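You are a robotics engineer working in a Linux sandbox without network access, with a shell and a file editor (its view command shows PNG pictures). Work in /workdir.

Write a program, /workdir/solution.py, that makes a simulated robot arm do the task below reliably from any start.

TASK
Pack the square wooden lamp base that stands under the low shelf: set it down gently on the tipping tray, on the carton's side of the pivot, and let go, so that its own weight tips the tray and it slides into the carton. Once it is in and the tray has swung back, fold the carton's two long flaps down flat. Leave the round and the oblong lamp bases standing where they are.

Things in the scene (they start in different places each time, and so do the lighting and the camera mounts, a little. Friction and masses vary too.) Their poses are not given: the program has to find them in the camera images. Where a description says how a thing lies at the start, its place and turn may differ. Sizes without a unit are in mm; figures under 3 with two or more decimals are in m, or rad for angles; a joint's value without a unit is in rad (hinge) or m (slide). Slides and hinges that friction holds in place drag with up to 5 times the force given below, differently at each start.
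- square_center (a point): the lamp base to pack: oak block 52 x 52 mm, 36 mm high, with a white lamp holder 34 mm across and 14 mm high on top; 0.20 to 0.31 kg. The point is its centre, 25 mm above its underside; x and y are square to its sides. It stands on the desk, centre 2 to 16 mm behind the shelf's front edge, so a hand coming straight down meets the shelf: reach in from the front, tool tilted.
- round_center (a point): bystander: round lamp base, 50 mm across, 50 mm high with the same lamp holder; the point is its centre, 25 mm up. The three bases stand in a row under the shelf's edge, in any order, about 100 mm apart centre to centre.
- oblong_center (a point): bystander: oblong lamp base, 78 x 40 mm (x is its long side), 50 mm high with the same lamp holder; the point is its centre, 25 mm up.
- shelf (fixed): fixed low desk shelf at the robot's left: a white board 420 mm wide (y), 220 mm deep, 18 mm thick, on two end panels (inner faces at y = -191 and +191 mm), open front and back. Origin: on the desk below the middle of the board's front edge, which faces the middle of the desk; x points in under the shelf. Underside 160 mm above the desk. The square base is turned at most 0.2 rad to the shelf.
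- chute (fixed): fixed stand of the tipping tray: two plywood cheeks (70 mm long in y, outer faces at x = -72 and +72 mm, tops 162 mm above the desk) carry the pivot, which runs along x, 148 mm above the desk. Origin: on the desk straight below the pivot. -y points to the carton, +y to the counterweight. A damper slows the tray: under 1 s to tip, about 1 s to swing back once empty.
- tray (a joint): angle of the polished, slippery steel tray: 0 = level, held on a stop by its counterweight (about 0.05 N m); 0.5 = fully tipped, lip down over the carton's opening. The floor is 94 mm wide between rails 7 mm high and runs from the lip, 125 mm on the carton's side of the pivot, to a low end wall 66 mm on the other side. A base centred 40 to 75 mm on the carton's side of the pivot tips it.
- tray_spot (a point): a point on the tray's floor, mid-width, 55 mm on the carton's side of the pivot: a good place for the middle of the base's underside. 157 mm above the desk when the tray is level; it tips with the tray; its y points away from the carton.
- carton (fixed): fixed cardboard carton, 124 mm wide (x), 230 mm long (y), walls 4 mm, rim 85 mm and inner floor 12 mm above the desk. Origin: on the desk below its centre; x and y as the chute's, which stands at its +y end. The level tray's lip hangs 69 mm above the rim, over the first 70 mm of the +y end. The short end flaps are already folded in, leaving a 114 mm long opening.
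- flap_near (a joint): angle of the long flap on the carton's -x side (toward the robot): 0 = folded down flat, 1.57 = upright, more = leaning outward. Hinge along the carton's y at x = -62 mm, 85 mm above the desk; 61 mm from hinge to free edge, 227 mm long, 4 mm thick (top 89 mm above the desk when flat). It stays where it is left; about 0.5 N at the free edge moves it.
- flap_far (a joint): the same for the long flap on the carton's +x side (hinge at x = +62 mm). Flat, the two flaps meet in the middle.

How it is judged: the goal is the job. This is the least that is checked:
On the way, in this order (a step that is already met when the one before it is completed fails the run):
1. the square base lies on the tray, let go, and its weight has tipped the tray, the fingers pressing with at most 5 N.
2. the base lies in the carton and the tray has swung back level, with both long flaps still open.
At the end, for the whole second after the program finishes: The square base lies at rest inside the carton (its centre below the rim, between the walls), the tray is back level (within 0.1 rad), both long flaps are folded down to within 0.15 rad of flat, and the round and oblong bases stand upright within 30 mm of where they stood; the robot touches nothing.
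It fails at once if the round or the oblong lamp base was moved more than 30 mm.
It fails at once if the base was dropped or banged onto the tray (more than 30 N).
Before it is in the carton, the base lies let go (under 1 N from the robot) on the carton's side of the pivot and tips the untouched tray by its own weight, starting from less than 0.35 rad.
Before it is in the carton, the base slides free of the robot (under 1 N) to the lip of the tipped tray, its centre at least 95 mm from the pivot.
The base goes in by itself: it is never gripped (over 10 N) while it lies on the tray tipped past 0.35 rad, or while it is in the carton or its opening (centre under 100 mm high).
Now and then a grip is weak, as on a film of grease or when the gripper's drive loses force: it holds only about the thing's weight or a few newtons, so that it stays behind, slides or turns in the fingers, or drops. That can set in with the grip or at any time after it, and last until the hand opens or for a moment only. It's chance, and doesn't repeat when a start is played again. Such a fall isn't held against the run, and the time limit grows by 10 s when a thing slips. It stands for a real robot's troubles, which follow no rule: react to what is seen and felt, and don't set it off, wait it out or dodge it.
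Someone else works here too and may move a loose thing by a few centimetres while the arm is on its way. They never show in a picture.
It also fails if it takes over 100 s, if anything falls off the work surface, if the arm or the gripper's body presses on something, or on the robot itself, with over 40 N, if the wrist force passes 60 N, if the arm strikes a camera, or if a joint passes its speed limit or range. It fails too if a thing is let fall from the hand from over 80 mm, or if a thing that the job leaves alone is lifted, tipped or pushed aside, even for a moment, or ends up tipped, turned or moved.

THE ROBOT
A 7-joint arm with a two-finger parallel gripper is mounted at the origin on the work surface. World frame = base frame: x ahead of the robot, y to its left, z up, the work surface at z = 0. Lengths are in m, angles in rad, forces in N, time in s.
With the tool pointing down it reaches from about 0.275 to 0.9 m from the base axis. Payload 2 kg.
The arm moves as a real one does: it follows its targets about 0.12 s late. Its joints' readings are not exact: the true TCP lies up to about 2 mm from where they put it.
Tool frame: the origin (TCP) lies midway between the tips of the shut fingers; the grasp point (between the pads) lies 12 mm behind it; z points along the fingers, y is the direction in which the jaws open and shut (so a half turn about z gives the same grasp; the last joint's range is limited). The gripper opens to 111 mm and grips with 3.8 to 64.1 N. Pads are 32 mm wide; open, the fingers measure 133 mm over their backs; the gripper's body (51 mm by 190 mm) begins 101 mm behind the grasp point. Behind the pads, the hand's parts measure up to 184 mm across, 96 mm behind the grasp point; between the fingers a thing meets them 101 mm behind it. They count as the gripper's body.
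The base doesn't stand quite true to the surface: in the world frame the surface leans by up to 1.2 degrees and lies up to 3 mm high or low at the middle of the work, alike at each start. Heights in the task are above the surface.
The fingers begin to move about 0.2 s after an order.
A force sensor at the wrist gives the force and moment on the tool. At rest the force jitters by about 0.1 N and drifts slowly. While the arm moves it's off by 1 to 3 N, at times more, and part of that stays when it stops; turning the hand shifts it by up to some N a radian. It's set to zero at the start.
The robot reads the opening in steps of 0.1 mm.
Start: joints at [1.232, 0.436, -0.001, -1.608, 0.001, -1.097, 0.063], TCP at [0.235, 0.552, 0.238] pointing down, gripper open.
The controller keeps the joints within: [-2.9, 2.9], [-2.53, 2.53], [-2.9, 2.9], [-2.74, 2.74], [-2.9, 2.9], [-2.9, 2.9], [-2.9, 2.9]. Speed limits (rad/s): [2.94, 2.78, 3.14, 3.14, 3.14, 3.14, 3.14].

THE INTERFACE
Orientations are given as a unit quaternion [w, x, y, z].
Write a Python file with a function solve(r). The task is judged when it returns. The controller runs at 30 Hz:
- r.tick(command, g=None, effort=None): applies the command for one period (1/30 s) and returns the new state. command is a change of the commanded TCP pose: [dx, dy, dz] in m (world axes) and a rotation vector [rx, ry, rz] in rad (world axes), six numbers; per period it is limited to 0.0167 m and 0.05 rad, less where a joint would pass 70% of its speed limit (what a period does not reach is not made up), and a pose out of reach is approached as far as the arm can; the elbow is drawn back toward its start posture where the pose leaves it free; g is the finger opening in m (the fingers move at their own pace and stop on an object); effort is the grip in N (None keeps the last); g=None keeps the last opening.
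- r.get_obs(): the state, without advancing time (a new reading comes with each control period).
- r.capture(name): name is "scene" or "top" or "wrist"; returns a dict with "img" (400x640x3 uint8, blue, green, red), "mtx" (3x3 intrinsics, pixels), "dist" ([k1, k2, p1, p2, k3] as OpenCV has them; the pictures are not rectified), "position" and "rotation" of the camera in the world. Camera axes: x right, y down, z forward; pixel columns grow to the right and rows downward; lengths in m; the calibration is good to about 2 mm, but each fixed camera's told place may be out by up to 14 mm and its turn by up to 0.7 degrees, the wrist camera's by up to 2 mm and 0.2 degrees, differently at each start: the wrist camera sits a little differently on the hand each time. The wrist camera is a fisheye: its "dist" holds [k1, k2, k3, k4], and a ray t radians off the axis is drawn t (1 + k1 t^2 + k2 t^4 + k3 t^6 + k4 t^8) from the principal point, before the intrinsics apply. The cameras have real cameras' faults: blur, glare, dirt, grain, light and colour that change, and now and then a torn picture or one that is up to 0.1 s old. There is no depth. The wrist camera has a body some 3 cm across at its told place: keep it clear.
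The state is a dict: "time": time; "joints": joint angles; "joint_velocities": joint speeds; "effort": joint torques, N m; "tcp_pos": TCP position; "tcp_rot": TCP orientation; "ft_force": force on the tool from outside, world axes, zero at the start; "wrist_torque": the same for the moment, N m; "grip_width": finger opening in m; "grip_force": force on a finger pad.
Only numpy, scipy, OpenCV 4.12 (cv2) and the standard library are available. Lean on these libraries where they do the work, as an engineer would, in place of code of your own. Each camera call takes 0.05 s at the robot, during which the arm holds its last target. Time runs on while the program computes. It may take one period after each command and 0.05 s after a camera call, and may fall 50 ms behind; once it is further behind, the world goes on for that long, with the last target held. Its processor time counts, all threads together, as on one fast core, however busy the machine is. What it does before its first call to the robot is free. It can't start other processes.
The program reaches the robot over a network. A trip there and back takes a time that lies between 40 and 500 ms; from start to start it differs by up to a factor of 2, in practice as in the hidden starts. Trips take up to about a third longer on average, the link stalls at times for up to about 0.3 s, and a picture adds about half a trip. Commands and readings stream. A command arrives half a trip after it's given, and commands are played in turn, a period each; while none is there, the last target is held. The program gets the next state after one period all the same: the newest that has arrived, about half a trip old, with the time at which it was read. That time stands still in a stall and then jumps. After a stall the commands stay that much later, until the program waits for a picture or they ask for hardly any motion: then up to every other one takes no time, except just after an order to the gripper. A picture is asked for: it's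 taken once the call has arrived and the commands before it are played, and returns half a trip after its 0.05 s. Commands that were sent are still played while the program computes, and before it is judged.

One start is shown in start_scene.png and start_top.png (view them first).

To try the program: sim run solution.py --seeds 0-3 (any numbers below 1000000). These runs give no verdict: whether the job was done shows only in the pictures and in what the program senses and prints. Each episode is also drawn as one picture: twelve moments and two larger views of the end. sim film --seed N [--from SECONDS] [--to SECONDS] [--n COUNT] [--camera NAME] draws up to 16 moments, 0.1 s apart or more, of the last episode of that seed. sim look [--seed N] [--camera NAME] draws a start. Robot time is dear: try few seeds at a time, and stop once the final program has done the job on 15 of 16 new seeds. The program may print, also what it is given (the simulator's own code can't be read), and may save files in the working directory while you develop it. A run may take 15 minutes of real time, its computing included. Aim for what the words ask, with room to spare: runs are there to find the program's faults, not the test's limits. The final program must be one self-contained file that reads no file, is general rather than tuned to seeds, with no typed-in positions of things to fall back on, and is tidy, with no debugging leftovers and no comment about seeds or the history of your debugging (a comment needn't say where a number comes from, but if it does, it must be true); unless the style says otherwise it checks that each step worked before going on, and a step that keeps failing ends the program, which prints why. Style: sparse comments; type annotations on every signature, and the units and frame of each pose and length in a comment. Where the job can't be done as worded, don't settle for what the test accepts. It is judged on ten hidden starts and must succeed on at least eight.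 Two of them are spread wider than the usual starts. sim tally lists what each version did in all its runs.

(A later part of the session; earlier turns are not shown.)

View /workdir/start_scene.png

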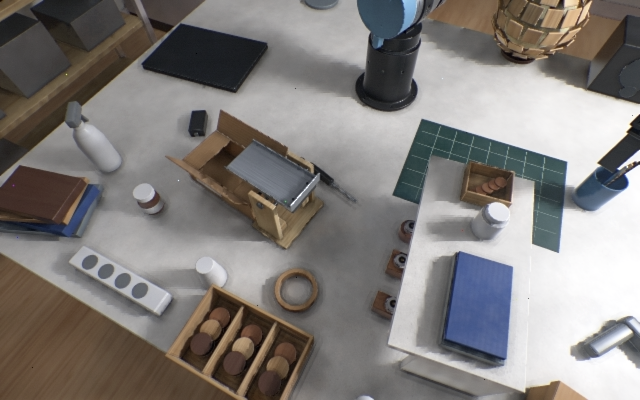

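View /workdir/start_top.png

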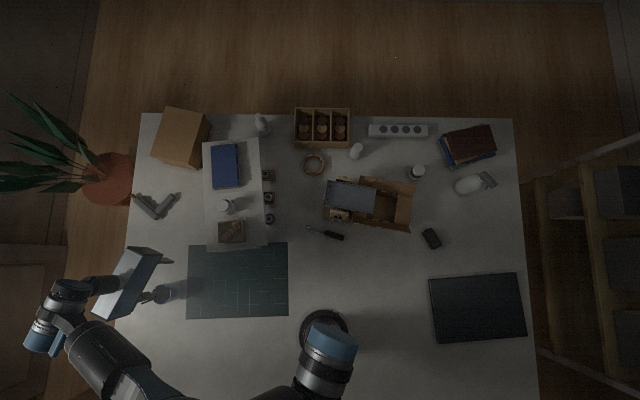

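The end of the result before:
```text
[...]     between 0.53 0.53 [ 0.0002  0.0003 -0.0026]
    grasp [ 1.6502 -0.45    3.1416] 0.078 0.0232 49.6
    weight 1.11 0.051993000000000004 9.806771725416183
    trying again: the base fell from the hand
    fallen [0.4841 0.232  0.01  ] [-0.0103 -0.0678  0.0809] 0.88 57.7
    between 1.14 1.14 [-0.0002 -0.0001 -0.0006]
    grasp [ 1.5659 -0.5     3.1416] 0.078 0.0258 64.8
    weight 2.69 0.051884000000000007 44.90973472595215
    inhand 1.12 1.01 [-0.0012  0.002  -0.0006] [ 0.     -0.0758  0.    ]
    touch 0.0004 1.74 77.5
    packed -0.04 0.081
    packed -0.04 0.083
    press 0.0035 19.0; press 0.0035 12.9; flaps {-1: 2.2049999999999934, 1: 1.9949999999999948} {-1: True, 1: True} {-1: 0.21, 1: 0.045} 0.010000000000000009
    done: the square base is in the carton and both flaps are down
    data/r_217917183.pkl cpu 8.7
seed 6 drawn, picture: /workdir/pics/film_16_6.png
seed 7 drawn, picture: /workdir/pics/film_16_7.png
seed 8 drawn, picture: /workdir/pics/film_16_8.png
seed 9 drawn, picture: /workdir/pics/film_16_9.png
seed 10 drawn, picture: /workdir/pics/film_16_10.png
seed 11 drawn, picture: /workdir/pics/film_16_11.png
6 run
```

```bash
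cd /workdir; python3 dev/log.py data/r_217917183.pkl 38 55 4; python3 dev/show.py data/r_217917183.pkl 7,16,19,20,21,22,23,24,25,26,27,29; python3 - <<'E'
import pickle,glob,numpy as np
np.set_printoptions(precision=4,suppress=True)
for f in sorted(glob.glob('data/r_2178*')+glob.glob('data/r_2179*')):
    P,L,d=pickle.load(open(f,'rb'));print(f,len(P),d['desk'],d['chute'][0],d['shelf'][0])
E
```

View /workdir/a.png

```text
38.08 [0.4794 0.237  0.0139] [ 0.3 -0.8 -0.9] [-0.52 -0.03 -0.  ] 0.078 0.0 
38.72 [0.4789 0.2424 0.0094] [ 0.4 -1.3 -1. ] [-0.53 -0.04 -0.  ] 0.078 0.0 
38.83 [0.4791 0.2423 0.0095] [ 0.4 -1.1 -0.6] [-0.53 -0.03 -0.  ] 0.078 0.0 
38.98 [0.4791 0.2423 0.0096] [ 0.3 -1.1 -0.6] [-0.53 -0.03 -0.  ] 0.078 0.0 
39.10 [0.4791 0.2423 0.0096] [ 0.4 -1.4 -0.4] [-0.53 -0.03 -0.  ] 0.078 0.0 
39.17 [0.4791 0.2424 0.0096] [ 0.4 -1.1 -0.5] [-0.53 -0.02 -0.  ] 0.078 0.0 
39.38 [0.4792 0.2424 0.0097] [ 0.4 -1.2 -0.5] [-0.53 -0.03 -0.  ] 0.0717 0.0 
39.43 [0.4793 0.2423 0.0097] [ 0.3 -1.1 -0.6] [-0.53 -0.03 -0.  ] 0.0601 0.0 
39.66 [0.4794 0.2424 0.0097] [ 0.8 -1.4  0.8] [-0.38 -0.19 -0.04] 0.0519 19.0 
39.78 [0.4794 0.2423 0.0097] [ 0.8 -1.  -0.5] [-0.43 -0.14 -0.02] 0.052 6.3 
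39.87 [0.4794 0.2423 0.0097] [ 0.8 -1.3 -0.2] [-0.45 -0.14 -0.03] 0.052 6.3 
40.05 [0.4794 0.2422 0.01  ] [ 0.3 -1.2 -1.5] [-0.58 -0.04  0.03] 0.052 6.3 
40.13 [0.4794 0.2423 0.0115] [ 0.9 -0.9 -1.8] [-0.58 -0.18 -0.05] 0.052 6.3 
40.31 [0.4791 0.2421 0.0165] [ 0.9 -1.3 -1. ] [-0.56 -0.11 -0.01] 0.052 6.3 
40.42 [0.4791 0.2421 0.018 ] [ 0.3 -1.2 -1. ] [-0.59 -0.12 -0.01] 0.052 6.3 
40.50 [0.4791 0.2422 0.018 ] [ 0.3 -1.4 -1.3] [-0.64 -0.08 -0.  ] 0.052 6.3 
40.67 [0.4792 0.2422 0.0182] [ 0.  -1.3 -1.1] [-0.62  0.    0.04] 0.052 6.3 
40.83 [0.4792 0.2423 0.018 ] [-0.1 -1.6 -0.1] [-0.52  0.02  0.06] 0.052 6.3 
40.96 [0.4792 0.2423 0.0179] [ 0.1 -1.4  0.2] [-0.49 -0.02  0.04] 0.052 6.3 
41.08 [0.4791 0.2423 0.0176] [ 1.1 -1.4  0.3] [-0.48 -0.19 -0.05] 0.052 6.3 
41.22 [0.4792 0.242  0.0156] [-0.2 -1.5 -0. ] [-0.5   0.04  0.07] 0.052 6.3 
41.37 [0.4794 0.2424 0.0115] [ 0.4 -1.5 -0.1] [-0.49 -0.1   0.01] 0.052 6.3 
41.50 [0.4794 0.2423 0.0102] [ 0.7 -0.8 -0.5] [-0.43 -0.18 -0.03] 0.052 6.3 
41.66 [0.4791 0.2422 0.0101] [ 0.5 -1.4 -0.8] [-0.54 -0.05 -0.  ] 0.0567 0.0 
41.78 [0.4787 0.2423 0.01  ] [ 0.5 -1.3 -0.8] [-0.54 -0.03  0.  ] 0.0759 0.0 
41.91 [0.4788 0.2423 0.0102] [ 0.4 -1.3 -0.7] [-0.53 -0.03 -0.  ] 0.0778 0.0 
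42.06 [0.479  0.2423 0.0105] [ 0.6 -1.  -0.6] [-0.53 -0.03 -0.  ] 0.078 0.0 
42.19 [0.4791 0.2423 0.0107] [ 0.4 -1.1 -0.8] [-0.53 -0.03 -0.  ] 0.078 0.0 
42.32 [0.4793 0.2416 0.0115] [ 0.7 -1.1 -1. ] [-0.52 -0.04 -0.01] 0.078 0.0 
42.46 [0.4788 0.2343 0.0175] [ 1.1  0.4 -1.8] [-0.51 -0.02 -0.  ] 0.078 0.0 
42.58 [0.4804 0.2215 0.0266] [ 0.5 -1.9 -0.6] [-0.54 -0.04 -0.01] 0.078 0.0 
42.70 [0.4811 0.2101 0.0352] [ 0.1 -0.5 -0.9] [-0.54 -0.02  0.  ] 0.078 0.0 
42.83 [0.4824 0.1989 0.0438] [ 0.6 -0.4 -1. ] [-0.55 -0.05 -0.02] 0.078 0.0 
43.02 [0.4828 0.1836 0.0555] [-0.8 -1.1 -1. ] [-0.54 -0.03  0.01] 0.078 0.0 
43.17 [0.4846 0.173  0.0636] [ 0.5 -2.  -0.6] [-0.56 -0.03  0.  ] 0.078 0.0 
43.27 [0.4847 0.1714 0.0651] [ 0.4 -1.7 -0.3] [-0.54 -0.04 -0.  ] 0.078 0.0 
43.44 [0.4837 0.1717 0.0654] [ 0.2 -1.7 -1.5] [-0.56 -0.03 -0.  ] 0.078 0.0 
43.52 [0.4825 0.1718 0.0683] [ 1.1 -1.3 -2.5] [-0.61 -0.04  0.  ] 0.078 0.0 
43.72 [0.4824 0.1718 0.1075] [-1.1 -2.8 -0.7] [-0.56 -0.04  0.  ] 0.078 0.0 
43.84 [0.4836 0.1721 0.1446] [-0.4 -1.9 -0.8] [-0.53 -0.05 -0.  ] 0.078 0.0 
43.93 [0.4839 0.1722 0.1713] [-0.3 -2.3 -1.2] [-0.52 -0.04  0.01] 0.078 0.0 
44.11 [0.4849 0.1723 0.2141] [ 0.4 -1.   0.3] [-0.47 -0.04 -0.01] 0.078 0.0 
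45.09 [0.4838 0.1719 0.2249] [ 0.7 -1.3 -1. ] [-0.54 -0.03  0.  ] 0.078 0.0 0.078
45.20 [0.4838 0.1719 0.2251] [ 0.4 -1.5 -1.1] [-0.53 -0.03  0.  ] 0.078 0.0 
45.29 [0.4839 0.1719 0.2252] [ 0.4 -1.3 -1. ] [-0.54 -0.03  0.  ] 0.078 0.0 
45.49 [0.484  0.1718 0.2253] [ 0.4 -1.6 -1.3] [-0.54 -0.03  0.  ] 0.078 0.0 
45.62 [0.4844 0.1711 0.2246] [ 0.7 -1.3 -0.8] [-0.54 -0.01  0.01] 0.078 0.0 
45.70 [0.4867 0.1708 0.2215] [ 0.7 -1.8  0.7] [-0.48 -0.02  0.  ] 0.078 0.0 
45.88 [0.4884 0.1731 0.1909] [ 0.3 -0.6 -0. ] [-0.44 -0.02 -0.  ] 0.078 0.0 
46.00 [0.4875 0.1724 0.1611] [ 1.  -0.1 -0.8] [-0.5  -0.02  0.  ] 0.078 0.0 
46.09 [0.4873 0.1723 0.1382] [ 0.8 -0.5 -0.4] [-0.48 -0.02 -0.01] 0.078 0.0 
46.28 [0.4874 0.1721 0.0976] [ 0.7 -2.   0. ] [-0.47 -0.03 -0.01] 0.078 0.0 
46.38 [0.4872 0.1721 0.0794] [ 0.1 -1.8 -1.1] [-0.51 -0.04 -0.01] 0.078 0.0 
47.33 [0.4867 0.1715 0.0646] [ 0.2 -1.3 -0.4] [-0.48 -0.02  0.  ] 0.078 0.0 
47.48 [0.4866 0.1715 0.0644] [ 0.1 -1.2 -0.4] [-0.49 -0.03 -0.  ] 0.078 0.0 
47.60 [0.4866 0.1715 0.0644] [ 0.4 -1.3 -0.4] [-0.49 -0.03  0.  ] 0.078 0.0 
47.71 [0.4866 0.1716 0.0644] [ 0.3 -1.3 -0.4] [-0.49 -0.02 -0.  ] 0.078 0.0 
47.84 [0.4861 0.1725 0.0637] [ 0.5 -1.4 -0.3] [-0.49 -0.02  0.  ] 0.078 0.0 
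47.98 [0.4859 0.177  0.0592] [ 0.8 -0.5 -0.7] [-0.51 -0.05  0.  ] 0.078 0.0 
48.11 [0.4844 0.1855 0.0528] [ 0.3 -1.6 -0.8] [-0.48 -0.02  0.01] 0.078 0.0 
48.27 [0.4834 0.1959 0.0449] [ 0.2 -1.  -0.5] [-0.48 -0.04  0.  ] 0.078 0.0 
48.41 [0.483  0.2046 0.0383] [ 1.1 -1.1 -0.6] [-0.48 -0.03 -0.  ] 0.078 0.0 
48.54 [0.4824 0.2125 0.0321] [ 0.3 -0.5 -1.2] [-0.48 -0.03 -0.  ] 0.078 0.0 
48.62 [0.4823 0.2168 0.0287] [ 0.8 -1.   0.2] [-0.48 -0.03  0.  ] 0.078 0.0 
48.82 [0.4814 0.2281 0.0197] [ 0.2 -1.7 -0.7] [-0.48 -0.03  0.  ] 0.078 0.0 
48.92 [0.4811 0.2339 0.0152] [ 0.7 -1.4 -0.3] [-0.48 -0.05 -0.01] 0.078 0.0 
49.07 [0.4797 0.2406 0.0098] [ 0.4 -0.6 -0.6] [-0.46 -0.03 -0.  ] 0.078 0.0 
49.73 [0.4807 0.2414 0.0094] [ 0.3 -1.  -0.5] [-0.48 -0.04  0.  ] 0.078 0.0 
49.92 [0.4808 0.2413 0.0094] [ 0.3 -0.9 -0.6] [-0.48 -0.04  0.  ] 0.078 0.0 
50.04 [0.4807 0.2413 0.0094] [ 0.2 -1.  -0.5] [-0.49 -0.03 -0.  ] 0.078 0.0 
50.12 [0.4806 0.2413 0.0093] [ 0.4 -0.9 -0.7] [-0.49 -0.03  0.  ] 0.078 0.0 
50.31 [0.4806 0.2414 0.0094] [ 0.5 -1.2 -0.4] [-0.48 -0.03  0.  ] 0.078 0.0 
50.41 [0.4806 0.2414 0.0094] [ 0.4 -1.1 -0.5] [-0.48 -0.04 -0.  ] 0.0759 0.0 
50.58 [0.4807 0.2413 0.0094] [ 0.5 -0.6 -0.5] [-0.43 -0.03  0.  ] 0.0519 45.0 
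50.72 [0.4807 0.2413 0.0094] [ 0.8 -1.1  0.1] [-0.44 -0.1  -0.01] 0.052 15.6 
50.83 [0.4807 0.2413 0.0094] [ 0.7 -1.1  0.1] [-0.45 -0.13 -0.02] 0.052 9.8 
50.98 [0.4807 0.2413 0.0094] [ 1.1 -1.  -0.7] [-0.48 -0.17 -0.04] 0.052 9.8 
51.11 [0.4808 0.2412 0.01  ] [ 1.1 -0.9 -1.8] [-0.54 -0.13 -0.01] 0.052 9.8 
51.23 [0.4804 0.2414 0.0129] [ 0.  -0.8 -1.4] [-0.53 -0.14 -0.02] 0.052 9.8 
51.39 [0.4803 0.2412 0.0175] [ 0.4 -1.  -1.3] [-0.52 -0.02  0.03] 0.052 9.8 
51.50 [0.4803 0.2413 0.0178] [-0.1 -1.3 -1.7] [-0.58 -0.    0.03] 0.052 9.8 
51.66 [0.4806 0.2412 0.0179] [-0.2 -1.1 -1.5] [-0.56 -0.01  0.03] 0.052 9.8 
51.78 [0.4807 0.2412 0.0179] [-0.2 -1.1 -0.1] [-0.4   0.03  0.07] 0.052 9.8 
51.92 [0.4806 0.2412 0.0176] [-0.2 -1.2  0.3] [-0.39 -0.05  0.04] 0.052 9.8 
52.06 [0.4806 0.2413 0.0175] [ 0.2 -1.5 -0.4] [-0.53 -0.13 -0.02] 0.052 9.8 
52.18 [0.4805 0.2404 0.0177] [ 1.1 -0.5 -1.9] [-0.48 -0.14 -0.02] 0.052 9.8 
52.32 [0.4802 0.2348 0.0219] [-0.   0.3 -1.8] [-0.43 -0.07  0.02] 0.052 9.8 
52.46 [0.4823 0.2201 0.0317] [ 0.3 -1.2 -1.8] [-0.49 -0.04 -0.  ] 0.0517 9.8 
52.53 [0.4833 0.2123 0.0372] [-3.2  3.1 13.5] [ 1.15 -0.67 -0.1 ] 0.0436 6.1 
52.69 [0.4834 0.1969 0.0471] [ 0.9 -1.1 -1.1] [-0.47 -0.02  0.  ] 0.002 0.0 
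52.84 [0.484  0.1832 0.0565] [ 0.6 -1.4 -1.2] [-0.51 -0.04 -0.01] 0.0004 0.0 
52.98 [0.4862 0.1748 0.0654] [ 0.4 -1.9 -0. ] [-0.52 -0.05 -0.02] 0.0004 0.0 
53.10 [0.486  0.1753 0.0661] [ 0.6 -1.  -0.4] [-0.47 -0.04 -0.01] 0.0004 0.0 
53.19 [0.4854 0.1759 0.0655] [ 0.4 -1.2 -0.5] [-0.49 -0.03 -0.01] 0.0004 0.0 
53.38 [0.4846 0.1762 0.0648] [ 0.4 -1.3 -0.4] [-0.48 -0.03  0.  ] 0.0004 0.0 
53.50 [0.4847 0.176  0.0648] [ 0.  -1.3 -0.3] [-0.48 -0.03 -0.  ] 0.0004 0.0 
53.58 [0.4848 0.176  0.0649] [ 0.2 -1.2 -0.4] [-0.48 -0.04  0.  ] 0.0004 0.0 
53.58 [0.4848 0.176  0.0649] [ 0.2 -1.2 -0.4] [-0.48 -0.04  0.  ] 0.0004 0.0 
53.89 [0.4841 0.1748 0.0685] [ 0.4 -0.9 -0.8] [-0.48 -0.02  0.01] 0.0004 0.0 
53.97 [0.4852 0.1738 0.0705] [ 0.7 -1.1 -0.4] [-0.49 -0.05 -0.  ] 0.0004 0.0 
54.10 [0.4842 0.1721 0.0744] [ 0.2 -1.9 -0.6] [-0.47 -0.01  0.01] 0.0004 0.0 
54.32 [0.487  0.1658 0.0862] [ 0.3 -1.  -0.4] [-0.49 -0.05 -0.01] 0.0004 0.0 
54.43 [0.4862 0.1658 0.0865] [ 0.5 -0.4 -1.1] [-0.49 -0.05 -0.  ] 0.0004 0.0 
54.58 [0.4837 0.1655 0.0959] [-0.1 -2.  -2.5] [-0.57 -0.03  0.01] 0.0273 0.0 
54.66 [0.4836 0.1655 0.1142] [ 1.3 -1.5 -0.8] [-0.54 -0.03  0.01] 0.0508 0.0 
54.80 [0.4854 0.1658 0.1572] [ 1.8 -0.7 -1. ] [-0.47 -0.04 -0.  ] 0.0908 0.0 
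54.98 [0.4858 0.1661 0.2123] [ 0.6 -1.5 -2. ] [-0.47 -0.04 -0.  ] 0.0998 0.0 
data/r_217836058.pkl 13 (array([0.    , 0.    , 0.0004]), array([-0.002 ,  0.0057,  0.    ])) [ 0.5743 -0.0682  0.    ] [ 0.4887  0.2916 -0.0032]
data/r_217836686.pkl 13 (array([0.    , 0.    , 0.0057]), array([-0.0123,  0.0151,  0.    ])) [ 0.5308 -0.0716 -0.0009] [ 0.4469  0.266  -0.0045]
data/r_217838100.pkl 13 (array([-0.    , -0.    , -0.0036]), array([-0.0146, -0.0045,  0.    ])) [ 0.4793 -0.0381 -0.0019] [ 0.4896  0.2194 -0.0049]
data/r_217846380.pkl 22 (array([-0.    , -0.    , -0.0063]), array([ 0.0003, -0.0024,  0.    ])) [ 0.4982  0.0292 -0.0047] [ 0.4954  0.2329 -0.0053]
data/r_217874079.pkl 13 (array([-0.    , -0.    , -0.0052]), array([-0.0118, -0.004 ,  0.    ])) [ 0.6077 -0.141  -0.0013] [ 0.5357  0.2603 -0.0061]
data/r_217917183.pkl 31 (array([-0.    , -0.    , -0.0103]), array([-0.0054, -0.0103,  0.    ])) [ 0.4701 -0.0507 -0.0049] [ 0.4799  0.2255 -0.0068]
```

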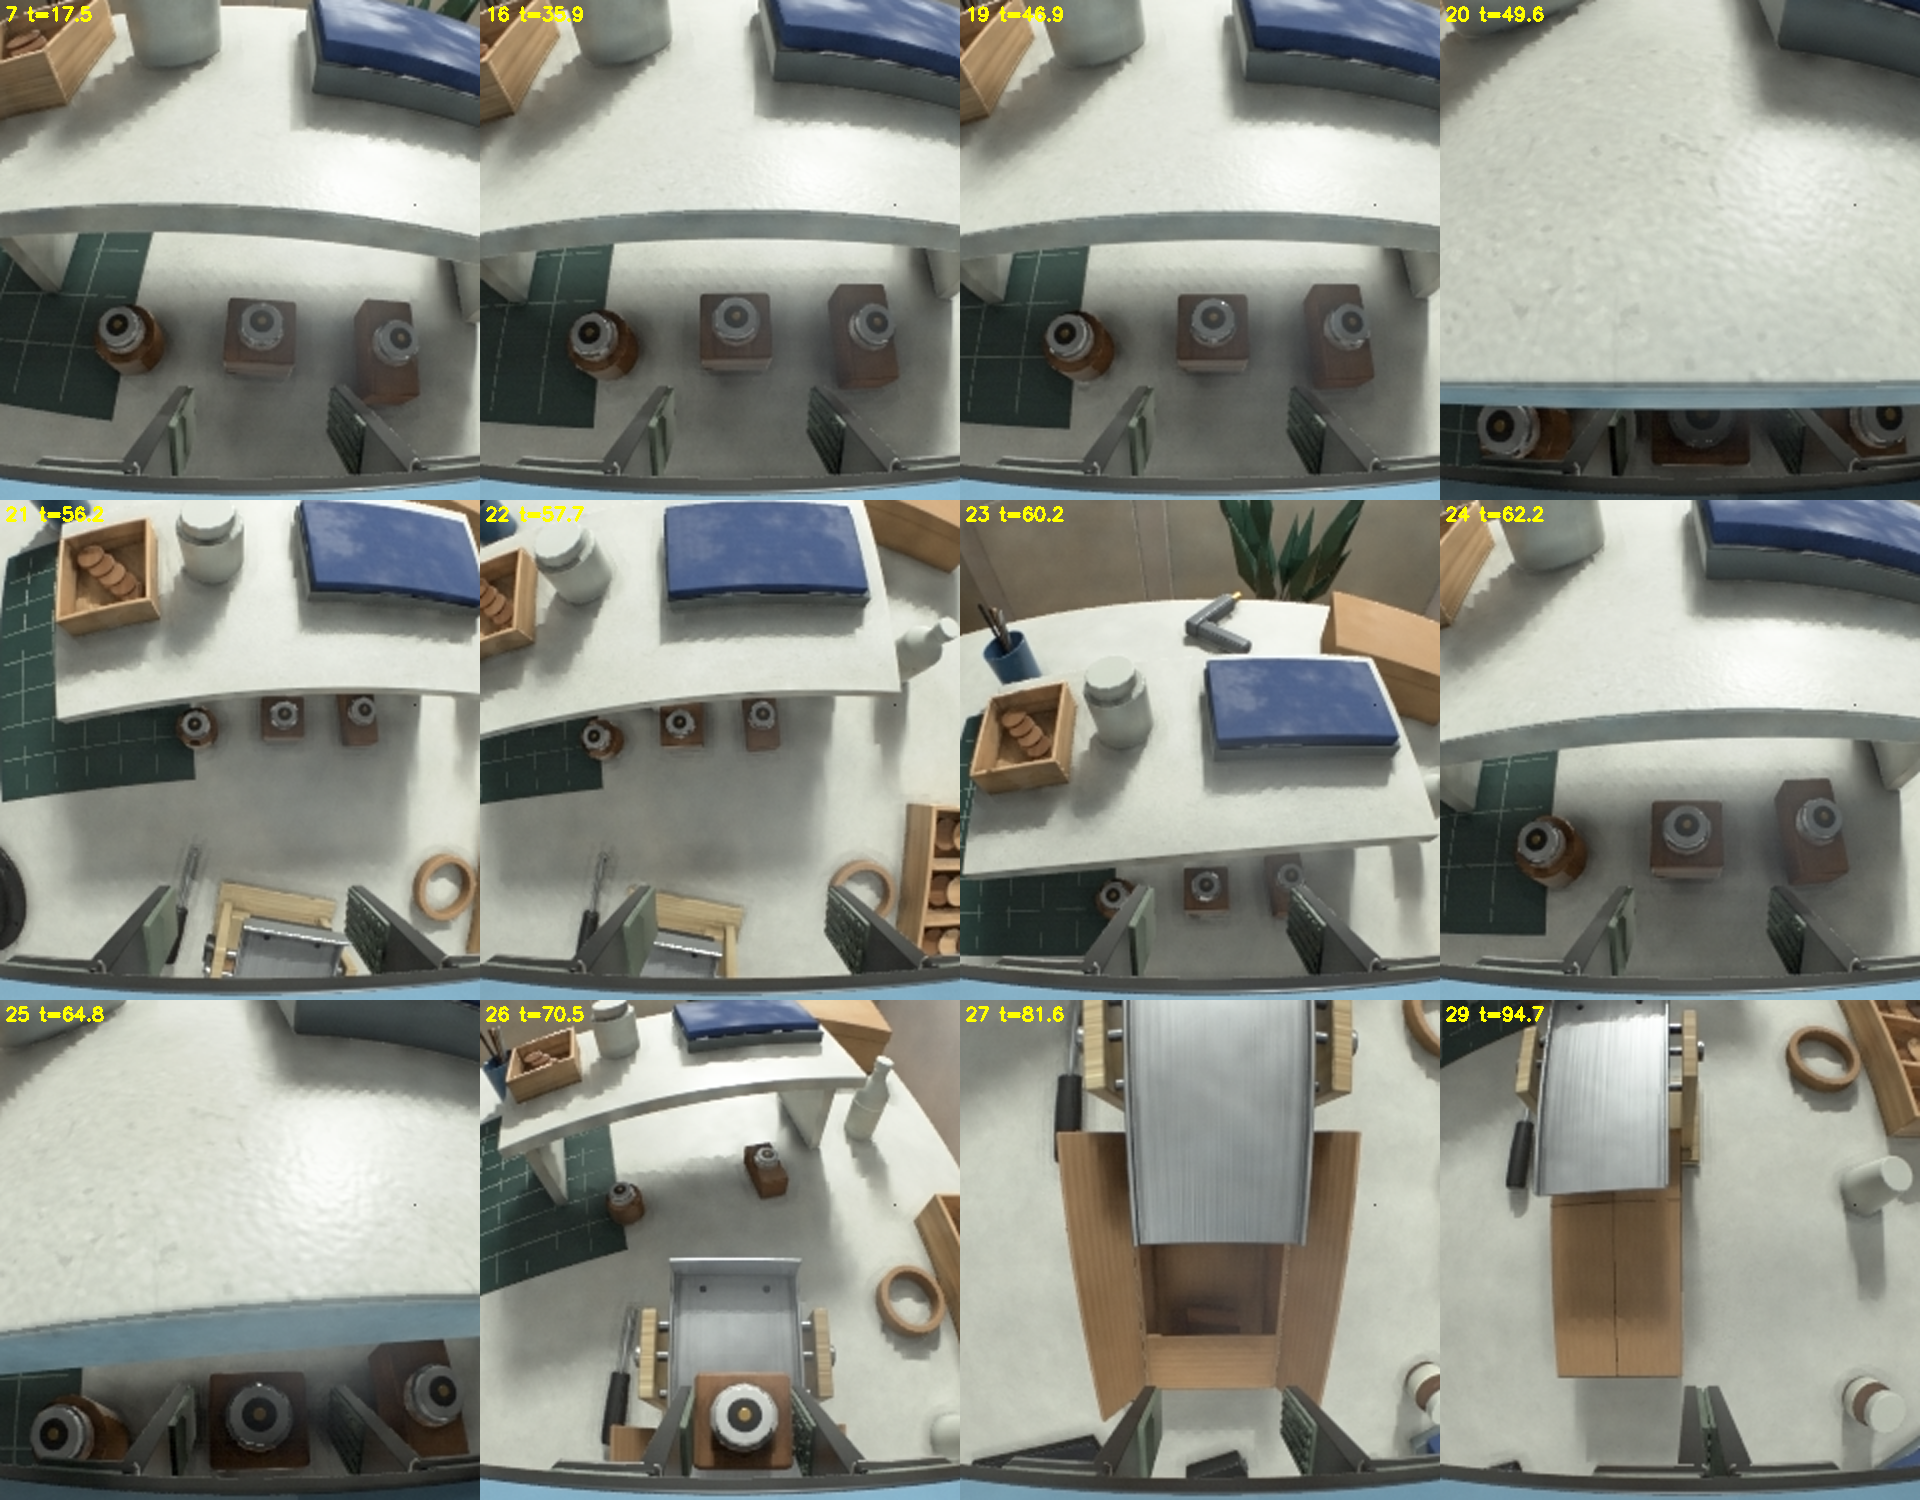

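```bash
cd /workdir; cat > dev/t6.py <<'E'
from dbg import *
sys.path.insert(0,'/workdir')
import solution as V
for f in sorted(glob.glob('data/r_2178*')+glob.glob('data/r_2179*')+glob.glob('data/r_217735*')):
    P,L,d=pickle.load(open(f,'rb'));ch=V.Pose(d['chute'][0],Rot.from_rotvec(d['chute'][1]))
    t0=[c['obs']['time'] for c in P if c['obs']['grip_force']>20 and abs(c['obs']['grip_width']-.052)<.003][-1]
    T=np.array([o['time'] for _,_,o in L]);F=np.array([o['ft_force'][2] for _,_,o in L]);Z=np.array([o['tcp_pos'][2] for _,_,o in L])
    i=np.searchsorted(T,t0); z=P[[c['obs']['time'] for c in P].index(t0)]['obs']['ft_force'][2]
    print(f[-9:-4],'neg',round(V.carton_change(mk(V,P[-4]),mk(V,P[-3]),ch),3),' '.join(f'{np.mean(F[k:k+6])-z:.1f}' for k in range(i,i+200,6)))
    print('      ',' '.join(f'{(Z[k]-Z[i])*1000:.0f}' for k in range(i,i+200,6)))
E
python3 dev/t6.py
```

```text
35218 neg 0.355 0.3 0.4 0.2 0.6 0.2 0.3 -0.2 0.3 0.2 0.1 0.2 0.2 0.2 0.2 0.2 0.2 0.2 0.3 0.2 0.2 0.2 0.2 0.2 0.2 0.2 0.1 0.3 0.3 0.3 0.4 0.4 -0.0 0.2 0.5
       0 0 -0 -2 -8 -12 -28 -29 -29 -28 -28 -28 -28 -28 -28 -28 -28 -28 -29 -29 -29 -29 -29 -29 -29 -29 -29 -30 -32 -33 -34 -35 -36 -37
35552 neg 0.301 -0.1 -0.1 -0.1 -0.0 -0.2 -0.2 -0.6 -0.2 -0.3 -0.5 -0.5 -0.5 -0.6 -0.6 -0.6 -0.5 -0.6 -0.5 -0.6 -0.7 -0.8 -0.6 -0.6 -0.6 -0.6 -0.5 -0.2 -0.3 -0.4 -0.4 0.0 0.8 2.2 2.5
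       0 0 -0 -0 -4 -14 -25 -28 -29 -28 -28 -28 -28 -28 -28 -28 -28 -28 -28 -29 -29 -29 -29 -29 -29 -29 -30 -30 -32 -33 -34 -34 -35 -36
35668 neg 0.174 -0.0 -0.1 0.1 0.2 0.3 -0.1 -0.1 -0.0 -0.1 0.1 0.0 -0.0 -0.1 -0.1 -0.1 -0.1 -0.1 -0.1 -0.1 -0.1 -0.1 -0.1 -0.0 0.1 -0.0 -0.1 0.0 1.1 2.5 2.7 2.5 2.0 0.7 0.2
       0 -0 -0 -0 -9 -19 -24 -28 -28 -28 -28 -28 -28 -28 -28 -28 -28 -28 -28 -28 -29 -29 -31 -32 -33 -34 -35 -36 -37 -38 -39 -40 -40 -39
35831 neg 0.262 0.1 0.1 0.1 0.1 -0.2 0.1 -0.2 0.1 -0.0 0.0 0.1 0.0 0.1 0.2 0.2 0.2 0.3 0.4 0.5 0.5 0.5 0.4 0.4 0.4 0.4 0.2 0.3 0.5 0.4 0.4 1.8 2.9 2.8 2.3
       0 0 -0 -1 -5 -20 -28 -29 -28 -28 -28 -28 -28 -28 -28 -28 -28 -28 -29 -29 -29 -29 -29 -29 -29 -29 -30 -31 -32 -34 -35 -35 -36 -37
36058 neg 0.037 -0.0 -0.0 0.0 0.5 0.6 0.2 0.1 0.2 0.2 0.4 0.4 0.4 0.4 0.4 0.4 0.4 0.3 0.4 0.3 0.3 0.3 0.3 0.3 0.3 0.4 0.3 0.2 0.0 -0.1 0.1 1.0 2.5 2.7 2.4
       0 -0 -0 -0 -4 -17 -26 -28 -29 -28 -28 -28 -28 -28 -28 -28 -28 -28 -28 -29 -29 -29 -29 -29 -29 -29 -29 -31 -32 -33 -34 -35 -35 -37
36686 neg 0.058 0.1 0.1 0.2 0.4 -0.4 -0.5 -0.1 0.0 0.1 0.0 -0.1 -0.1 -0.1 -0.1 -0.1 -0.1 -0.1 -0.1 -0.0 -0.0 -0.0 -0.1 -0.0 -0.0 -0.1 -0.2 -0.1 -0.0 0.3 0.1 -0.0 2.1 2.8 2.6
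       0 -0 -0 -1 -12 -22 -28 -29 -28 -28 -28 -28 -28 -28 -28 -28 -28 -28 -29 -29 -29 -29 -29 -29 -29 -29 -30 -31 -33 -34 -35 -36 -36 -38
38100 neg 0.068 0.0 0.0 0.1 0.2 -0.1 -0.2 -0.1 0.1 0.0 -0.0 0.0 0.0 0.0 0.0 -0.0 0.0 -0.0 -0.0 0.1 0.0 0.1 0.0 0.0 0.0 -0.0 0.1 0.0 0.2 0.1 0.0 0.1 0.1 0.7 2.6
       0 -0 -0 -1 -3 -17 -26 -29 -29 -28 -28 -28 -28 -28 -28 -28 -28 -28 -29 -29 -29 -29 -29 -29 -29 -29 -30 -31 -32 -33 -34 -35 -36 -37
46380 neg 0.023 -0.1 -0.0 -0.1 0.3 0.4 0.1 -0.1 -0.0 0.3 0.3 0.3 0.3 0.2 0.3 0.3 0.2 0.3 0.3 0.2 0.2 0.3 0.3 0.3 0.3 0.4 0.0 0.3 0.1 -0.2 0.8 2.6 2.9 2.7 1.9
       0 -0 -0 -1 -4 -19 -27 -29 -28 -28 -28 -28 -28 -28 -28 -28 -28 -28 -29 -29 -29 -29 -29 -29 -29 -29 -30 -31 -32 -34 -34 -35 -36 -37
74079 neg 0.05 -0.1 -0.1 0.2 0.4 0.3 -0.3 -0.2 0.1 0.1 0.1 0.0 -0.0 0.1 0.1 0.0 0.0 0.2 -0.1 -0.0 0.1 0.4 2.5 2.9 2.7 1.9 1.4 0.6 1.2 1.3 1.4 1.7 2.7 2.8 2.9
       0 -0 -1 -3 -11 -22 -29 -29 -28 -28 -28 -28 -28 -29 -30 -30 -31 -33 -34 -35 -36 -37 -38 -39 -40 -40 -39 -38 -37 -37 -37 -37 -37 -37
17183 neg 0.034 0.2 0.2 0.3 0.2 0.3 0.1 0.1 0.2 0.1 0.1 0.2 0.2 0.2 0.2 0.2 0.2 0.2 0.0 -0.0 0.0 -0.1 -0.1 -0.1 -0.1 0.0 0.2 -0.1 0.3 0.3 0.0 1.1 2.3 2.3 1.8
       0 -0 -0 -2 -12 -26 -28 -29 -28 -28 -28 -28 -28 -28 -28 -28 -28 -28 -29 -29 -29 -29 -29 -29 -29 -29 -31 -32 -33 -34 -35 -36 -37 -38
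```

```bash
cd /workdir; PYTHONPATH=dev python3 - <<'E'
from ed import *
rep('''    dx, dy, z = np.linalg.lstsq(np.c_[feet[:, :2], np.ones(4)], feet[:, 2], rcond=None)[0]
''','''    damping = [0.3, 0, 0]  # the slope along x is poorly seen, and is known to be small
    dx, dy, z = np.linalg.lstsq(np.vstack([np.c_[feet[:, :2], np.ones(4)], damping]), np.r_[feet[:, 2], 0], rcond=None)[0]
''')
rep('''            Box(chute, (-0.05, -0.125, 0.11)''','''            Box(chute, (-0.08, -0.05, -0.05), (0.08, 0.085, 0.01)),
            Box(chute, (-0.05, -0.125, 0.11)''')
between("    def settle(","    def force(",'''    def settle(self) -> None:
        """Waits out the link's delay; makes up for any motion that the controller's limits cut short."""
        for _ in range(2):
            due = self.state["time"] + 0.6
            if self.until(lambda: self.state["time"] > due and np.linalg.norm(self.tcp.p - self.target.p) < 0.004, 1.6):
                return
            goal, self.target = self.target, self.tcp
            self.move(goal, speed=0.1)
        raise Failure("the arm can't reach its target")

''')
rep('''    def reach(self, *poses: Pose, speed: Any) -> bool:''','''    def reach(self, *poses: Pose, speed: Any) -> bool:''')
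rep('''        return score < max(here + 0.2, 0.6) or''','''        return score < max(here + 0.3, 0.85) or''')
rep('''"""False if the base is clearly somewhere else than the hand expects it."""''','''"""False only if the base is clearly seen somewhere else: from here the shelf may hide much of it."""''')
rep("arm, stage = self.arm, 2\n","arm, stage = self.arm, 2 if self.arm.target.p[2] - self.base.p[2] > 0.12 else 1\n")
between("    def grip(","    def tray_pose(",'''    def grip(self, grasp: Grasp) -> Pose | None:
        """Closes, lifts a little and feels for the weight. Returns the base's pose in the tool frame, if it is held."""
        arm = self.arm
        empty, held = arm.force(), arm.tcp.inv() * self.base
        for _ in range(4):
            arm.jaws(0.0, GRIP_FORCE)
            arm.until(lambda: arm.state["grip_width"] < BLOCK + 0.003, 1.8)
            arm.wait(0.35)
            if arm.lost_hold() or arm.state["grip_force"] > 0.7 * GRIP_FORCE:
                break
            print("gripping again: the grip is weak")
            arm.release(grasp.opening)
        if not arm.lost_hold():
            arm.move(grasp.path[0].raised(0.008), speed=0.04)
            arm.settle()
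            weight = (empty - arm.force())[2]
            print('weight', round(weight, 2), arm.state["grip_width"], arm.state["grip_force"])  #DBG
            if weight > 1.3 and arm.state["grip_force"] > 0.7 * GRIP_FORCE and not arm.lost_hold():
                return held
            arm.move(grasp.path[0].raised(0.002), speed=0.04)
        arm.release(grasp.opening)
        arm.move(grasp.path[1], speed=0.12)
        return None

''')
rep("arm.reach(lost_at.raised(0.015), speed=0.03)","arm.move(lost_at.raised(0.04), speed=0.08)\n            arm.reach(lost_at.raised(0.025), speed=0.01)")
between("    def set_down(","    def packed(",'''    def set_down(self, held: Pose) -> None:
        """Lowers the base until the tray is felt, and lets go."""
        arm, spot = self.arm, self.tray_pose(held)
        aloft = arm.force()[2]
        arm.move(Pose(np.r_[spot.p[:2], arm.target.p[2]], spot.R))
        for height in (0.007, 0.014, 0.021):  # higher if the base has crept down and touches already
            arm.move(spot.raised(height), speed=0.06)
            arm.settle()
            free = arm.force()[2]
            if free < aloft + 1.0 or arm.lost_hold():
                break
        sag = arm.tcp.p[2] - arm.target.p[2]
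        for _ in range(3):
            arm.move(spot.raised(-0.009), speed=0.005, stop=lambda: arm.state["ft_force"][2] > free + 1.2 or arm.lost_hold())
            if arm.lost_hold():
                break
            touch = arm.tcp.p[2] - sag - spot.p[2]
            arm.move(spot.raised(touch - 0.0005), speed=0.01)
            arm.settle()
            support = arm.force()[2] - free
            print('touch', height, round(touch, 4), round(support, 2), round(arm.state["time"], 1))  #DBG
            if support > 0.5:
                break
        else:
            raise Failure("the tray was not felt under the base")
        slipped = arm.lost_hold()
        arm.release(0.07)
        self.base = spot * held
        arm.move(arm.target.raised(0.05), speed=0.15)
        if slipped:
            raise Lost("the base slipped out just above the tray")

''')
rep("view, chute) > 0.05)","view, chute) > 0.065)")
rep('''                if len(seen) == 2:
                    return all(seen)''','''                if len(seen) == 2:  # twice, as one picture may be torn
                    return all(seen)''')
between("    def pack(self)","    def fold(",'''    def pack(self) -> None:
        """Repeats picking and placing, from wherever the base is, until it lies in the carton."""
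        for _ in range(5):
            try:
                grasp = self.approach()
                held = self.grip(grasp)
                if held is None:
                    print("trying again: the grip did not hold")
                    continue
                self.set_down(self.carry(grasp, held))
            except Lost as loss:
                print(f"searching: {loss}")
                if self.search():
                    continue
                if self.packed():
                    return
                raise Failure("the square base is nowhere to be seen") from loss
            if self.packed():
                return
            if not self.search():
                print("the base is not made out in the carton, but it has left the tray and is not on the desk")
                return
        raise Failure("the square base could not be got into the carton")

''')
between("        beside, flat = tip(angle)","    def close_carton(",'''        beside, flat = tip(angle) * placed(y=side * 0.012), tip(0)
        clear = chute.p[2] + 0.185
        arm.move(Pose(np.r_[beside.p[:2], clear], beside.R), beside, speed=(0.3, 0.12))
        free, seated = arm.force()[2], False
        if arm.reach(*[tip(a) for a in np.linspace(angle, 0.25, 14)], flat.raised(0.006), speed=[0.08] * 14 + [0.02]):
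            arm.move(flat.raised(-0.006), speed=0.0025, stop=lambda: arm.state["ft_force"][2] > free + 6.5)
            seated = bool(arm.state["ft_force"][2] > free + 6.5)
            print('press', round(arm.tcp.p[2] - flat.p[2], 4), round(arm.state["time"], 1))  #DBG
        arm.move(arm.target.raised(clear - arm.target.p[2]), speed=0.2)
        return seated

''')
save()
E
cat > dev/inj.py <<'E'
import sys; sys.path.insert(0,'/workdir/dev')
import rec, numpy as np
def make(cond,n=14):
    def hook(q):
        st={'k':0,'done':False}; tick=q.tick
        def t(c,g=None,e=None):
            o=q.r.get_obs()
            if not st['done'] and o['grip_force']>20 and abs(o['grip_width']-.052)<.003 and cond(o):
                st['done']=True; st['k']=n; print('INJECT drop at',o['tcp_pos'],o['time']); g=0.062
            elif st['k']:
                st['k']-=1
                if st['k']==0: g=0.0
            return tick(c,g,e)
        q.tick=t
    return lambda r: rec.run(r,hook)
E
cat > dev/ia.py <<'E'
import sys; sys.path.insert(0,'/workdir/dev')
import inj
solve=inj.make(lambda o:o['tcp_pos'][2]>0.03,8)
E
cat > dev/ib.py <<'E'
import sys; sys.path.insert(0,'/workdir/dev')
import inj
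solve=inj.make(lambda o:o['tcp_pos'][2]>0.11,8)
E
(sim run dev/ia.py --seeds 12-13;  sim run dev/ib.py --seeds 14-15) | cut -c1-220 | grep -v "desk'"
```

```text
seed 12: ran (74.42 s, 3.34 s of it while the program computed)
  peaks (forces smoothed over 0.04 s; joint_speed as a share of its limit): {'wrist_N': 16.31, 'joint_speed': 0.4}
  printed:
    row [0.8, 0.88, 0.92] [array([ 0.0129, -0.0945]), array([ 0.0032, -0.0022]), array([0.0051, 0.1005])] 0.274
    row [1.01, 0.7, 0.86] [array([ 0.0107, -0.0976]), array([ 0.0032, -0.0022]), array([0.003 , 0.0974])] 0.312
    row [1.17, 0.82, 0.92] [array([ 0.0116, -0.0972]), array([ 0.0009, -0.005 ]), array([0.0035, 0.0978])] 0.28
    between 1.1 1.11 [ 0.0005  0.0006 -0.0012]
    grasp [ 1.851  -0.8     3.1416] 0.078 0.0228 19.9
    weight 2.35 0.051884000000000007 44.90956127643585
    INJECT drop at [0.6274 0.303  0.0303] 23.1583
    searching: the base fell from the hand
    fallen [0.6644 0.2536 0.0131] [ 0.3255 -0.0166 -0.0285] 0.87 28.7
    between 1.47 1.47 [-0.0001 -0.0004  0.0022]
    grasp [ 1.8928 -0.3     3.1416] 0.078 0.0259 35.4
    weight 2.12 0.051884000000000007 44.98559653759003
    inhand 1.42 1.45 [0.0013 0.0011 0.0021] [ 0.      0.0486 -0.    ]
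    touch 0.007 -0.0032 1.56 47.9
    packed 0.0 0.352
    packed 0.0 0.362
    press -0.0009 60.6
    press -0.0009 69.0
    flaps {-1: 2.0999999999999943, 1: 2.0549999999999944} {-1: True, 1: True} {-1: 0.075, 1: 0.09} 0.010000000000000009
    done: the square base is in the carton and both flaps are down
    data/r_218141550.pkl cpu 5.8
seed 13: ran (68.13 s, 3.27 s of it while the program computed)
  peaks (forces smoothed over 0.04 s; joint_speed as a share of its limit): {'wrist_N': 15.69, 'joint_speed': 0.41}
  printed:
    row [0.91, 0.89, 0.94] [array([ 0.0132, -0.0987]), array([0.011 , 0.0994]), array([0.011 , 0.0006])] -0.002
    row [1.05, 0.76, 0.8] [array([ 0.0123, -0.1009]), array([0.0104, 0.0972]), array([ 0.0106, -0.002 ])] 0.019
    row [1.18, 0.91, 1.13] [array([ 0.0123, -0.1   ]), array([0.01  , 0.0976]), array([ 0.0104, -0.001 ])] 0.026
    between 1.15 1.16 [-0.      0.0014 -0.0039]
    grasp [ 1.5964 -0.5     3.1416] 0.078 0.0157 19.4
    weight 2.88 0.051775 44.9526447057724
    INJECT drop at [0.59   0.2578 0.0311] 22.7083
    searching: the base fell from the hand
    fallen [0.6425 0.1978 0.0145] [ 1.5701 -0.1151 -0.0511] 0.8 28.2
    between 1.1 1.12 [-0.0003  0.0003 -0.0033]
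    grasp [ 1.5674 -0.25    3.1416] 0.078 0.0282 34.6
    weight 3.04 0.051884000000000007 44.864636063575745
    inhand 1.08 1.19 [-0.0026  0.002  -0.0014] [-0.     -0.1109  0.    ]
    touch 0.007 0.0049 1.5 45.2
    packed -0.04 0.205
    packed -0.04 0.212
    press 0.0037 56.0
    press 0.0039 62.5
    flaps {-1: 2.249999999999993, 1: 2.069999999999994} {-1: True, 1: True} {-1: 0.105, 1: 0.0} 0.010000000000000009
    done: the square base is in the carton and both flaps are down
    data/r_218137566.pkl cpu 5.5
seed 12 drawn, picture: /workdir/pics/film_18_12.png
seed 13 drawn, picture: /workdir/pics/film_18_13.png
2 run
seed 14: ran (74.86 s, 3.47 s of it while the program computed)
  peaks (forces smoothed over 0.04 s; joint_speed as a share of its limit): {'wrist_N': 15.15, 'joint_speed': 0.4}
  printed:
    row [0.86, 0.89, 0.81] [array([0.0052, 0.1006]), array([ 0.0137, -0.0008]), array([ 0.0095, -0.0993])] 0.517
    row [1.04, 0.7, 0.85] [array([0.0058, 0.0979]), array([ 0.0137, -0.0008]), array([ 0.0092, -0.1012])] 0.507
    row [1.17, 1.05, 0.86] [array([0.0055, 0.0984]), array([ 0.0144, -0.0033]), array([ 0.0096, -0.1008])] 0.517
    between 1.26 1.27 [ 0.0004  0.0017 -0.004 ]
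    grasp [ 2.0882 -0.5     3.1416] 0.078 0.024 20.0
    weight 1.85 0.051775 44.998539090156555
    INJECT drop at [0.4387 0.2163 0.1188] 24.3417
    searching: the base fell from the hand
    fallen [0.5335 0.166  0.0204] [-1.4777  0.0544  1.6214] 0.99 29.2
    between 0.58 0.7 [ 0.0012 -0.0022  0.0028]
    grasp [-0.0075  0.      3.1416] 0.078 0.0447 37.1
    weight 1.81 0.052647000000000006 43.91383807989769
    inhand 0.51 0.69 [-0.0206 -0.0006  0.0231] [-0.     -0.3633  0.    ]
    touch 0.007 -0.0026 0.75 50.0
    packed -0.02 0.459
    packed -0.01 0.461
    press 0.0007 61.7
    press 0.0007 69.4
    flaps {-1: 1.9049999999999954, 1: 2.0549999999999944} {-1: True, 1: True} {-1: 0.0, 1: 0.195} 0.010000000000000009
    done: the square base is in the carton and both flaps are down
    data/r_218188352.pkl cpu 5.1
seed 15: ran (77.18 s, 3.49 s of it while the program computed)
  peaks (forces smoothed over 0.04 s; joint_speed as a share of its limit): {'wrist_N': 16.98, 'joint_speed': 0.4}
  printed:
    row [0.68, 0.84, 0.83] [array([ 0.0076, -0.0925]), array([0.0007, 0.1047]), array([0.0087, 0.0056])] 0.488
    row [1.03, 0.88, 0.7] [array([ 0.0051, -0.0974]), array([-0.0024,  0.1019]), array([0.0087, 0.0056])] 0.479
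    row [1.2, 0.93, 1.05] [array([ 0.0056, -0.0969]), array([-0.0014,  0.1018]), array([0.0065, 0.0029])] 0.482
    between 1.17 1.17 [ 0.0006  0.0013 -0.0027]
    grasp [ 2.0525 -0.5     3.1416] 0.078 0.0246 21.4
    weight 3.09 0.051775 44.98018562793732
    INJECT drop at [0.635  0.3319 0.1125] 25.7083
    searching: the base fell from the hand
    fallen [0.6683 0.1182 0.0295] [-1.1009 -0.1333  1.5737] 0.75 30.6
    between 0.58 0.62 [ 0.0013 -0.0132  0.0036]
    grasp [0.4995 0.     3.1416] 0.078 0.0206 38.5
    weight 15.9 0.053083000000000005 44.126325202014414
    inhand 0.34 0.77 [-0.0038  0.0019 -0.0054] [ 0.     -0.2802  0.    ]
    touch 0.007 0.0019 1.28 50.3
    packed 0.01 0.554
    packed 0.01 0.535
    press -0.0006 62.9
    press -0.0006 71.3
    flaps {-1: 1.9349999999999952, 1: 2.1299999999999937} {-1: True, 1: True} {-1: 0.03, 1: 0.135} 0.010000000000000009
    done: the square base is in the carton and both flaps are down
    data/r_218190585.pkl cpu 5.1
seed 14 drawn, picture: /workdir/pics/film_20_14.png
seed 15 drawn, picture: /workdir/pics/film_20_15.png
2 run
```

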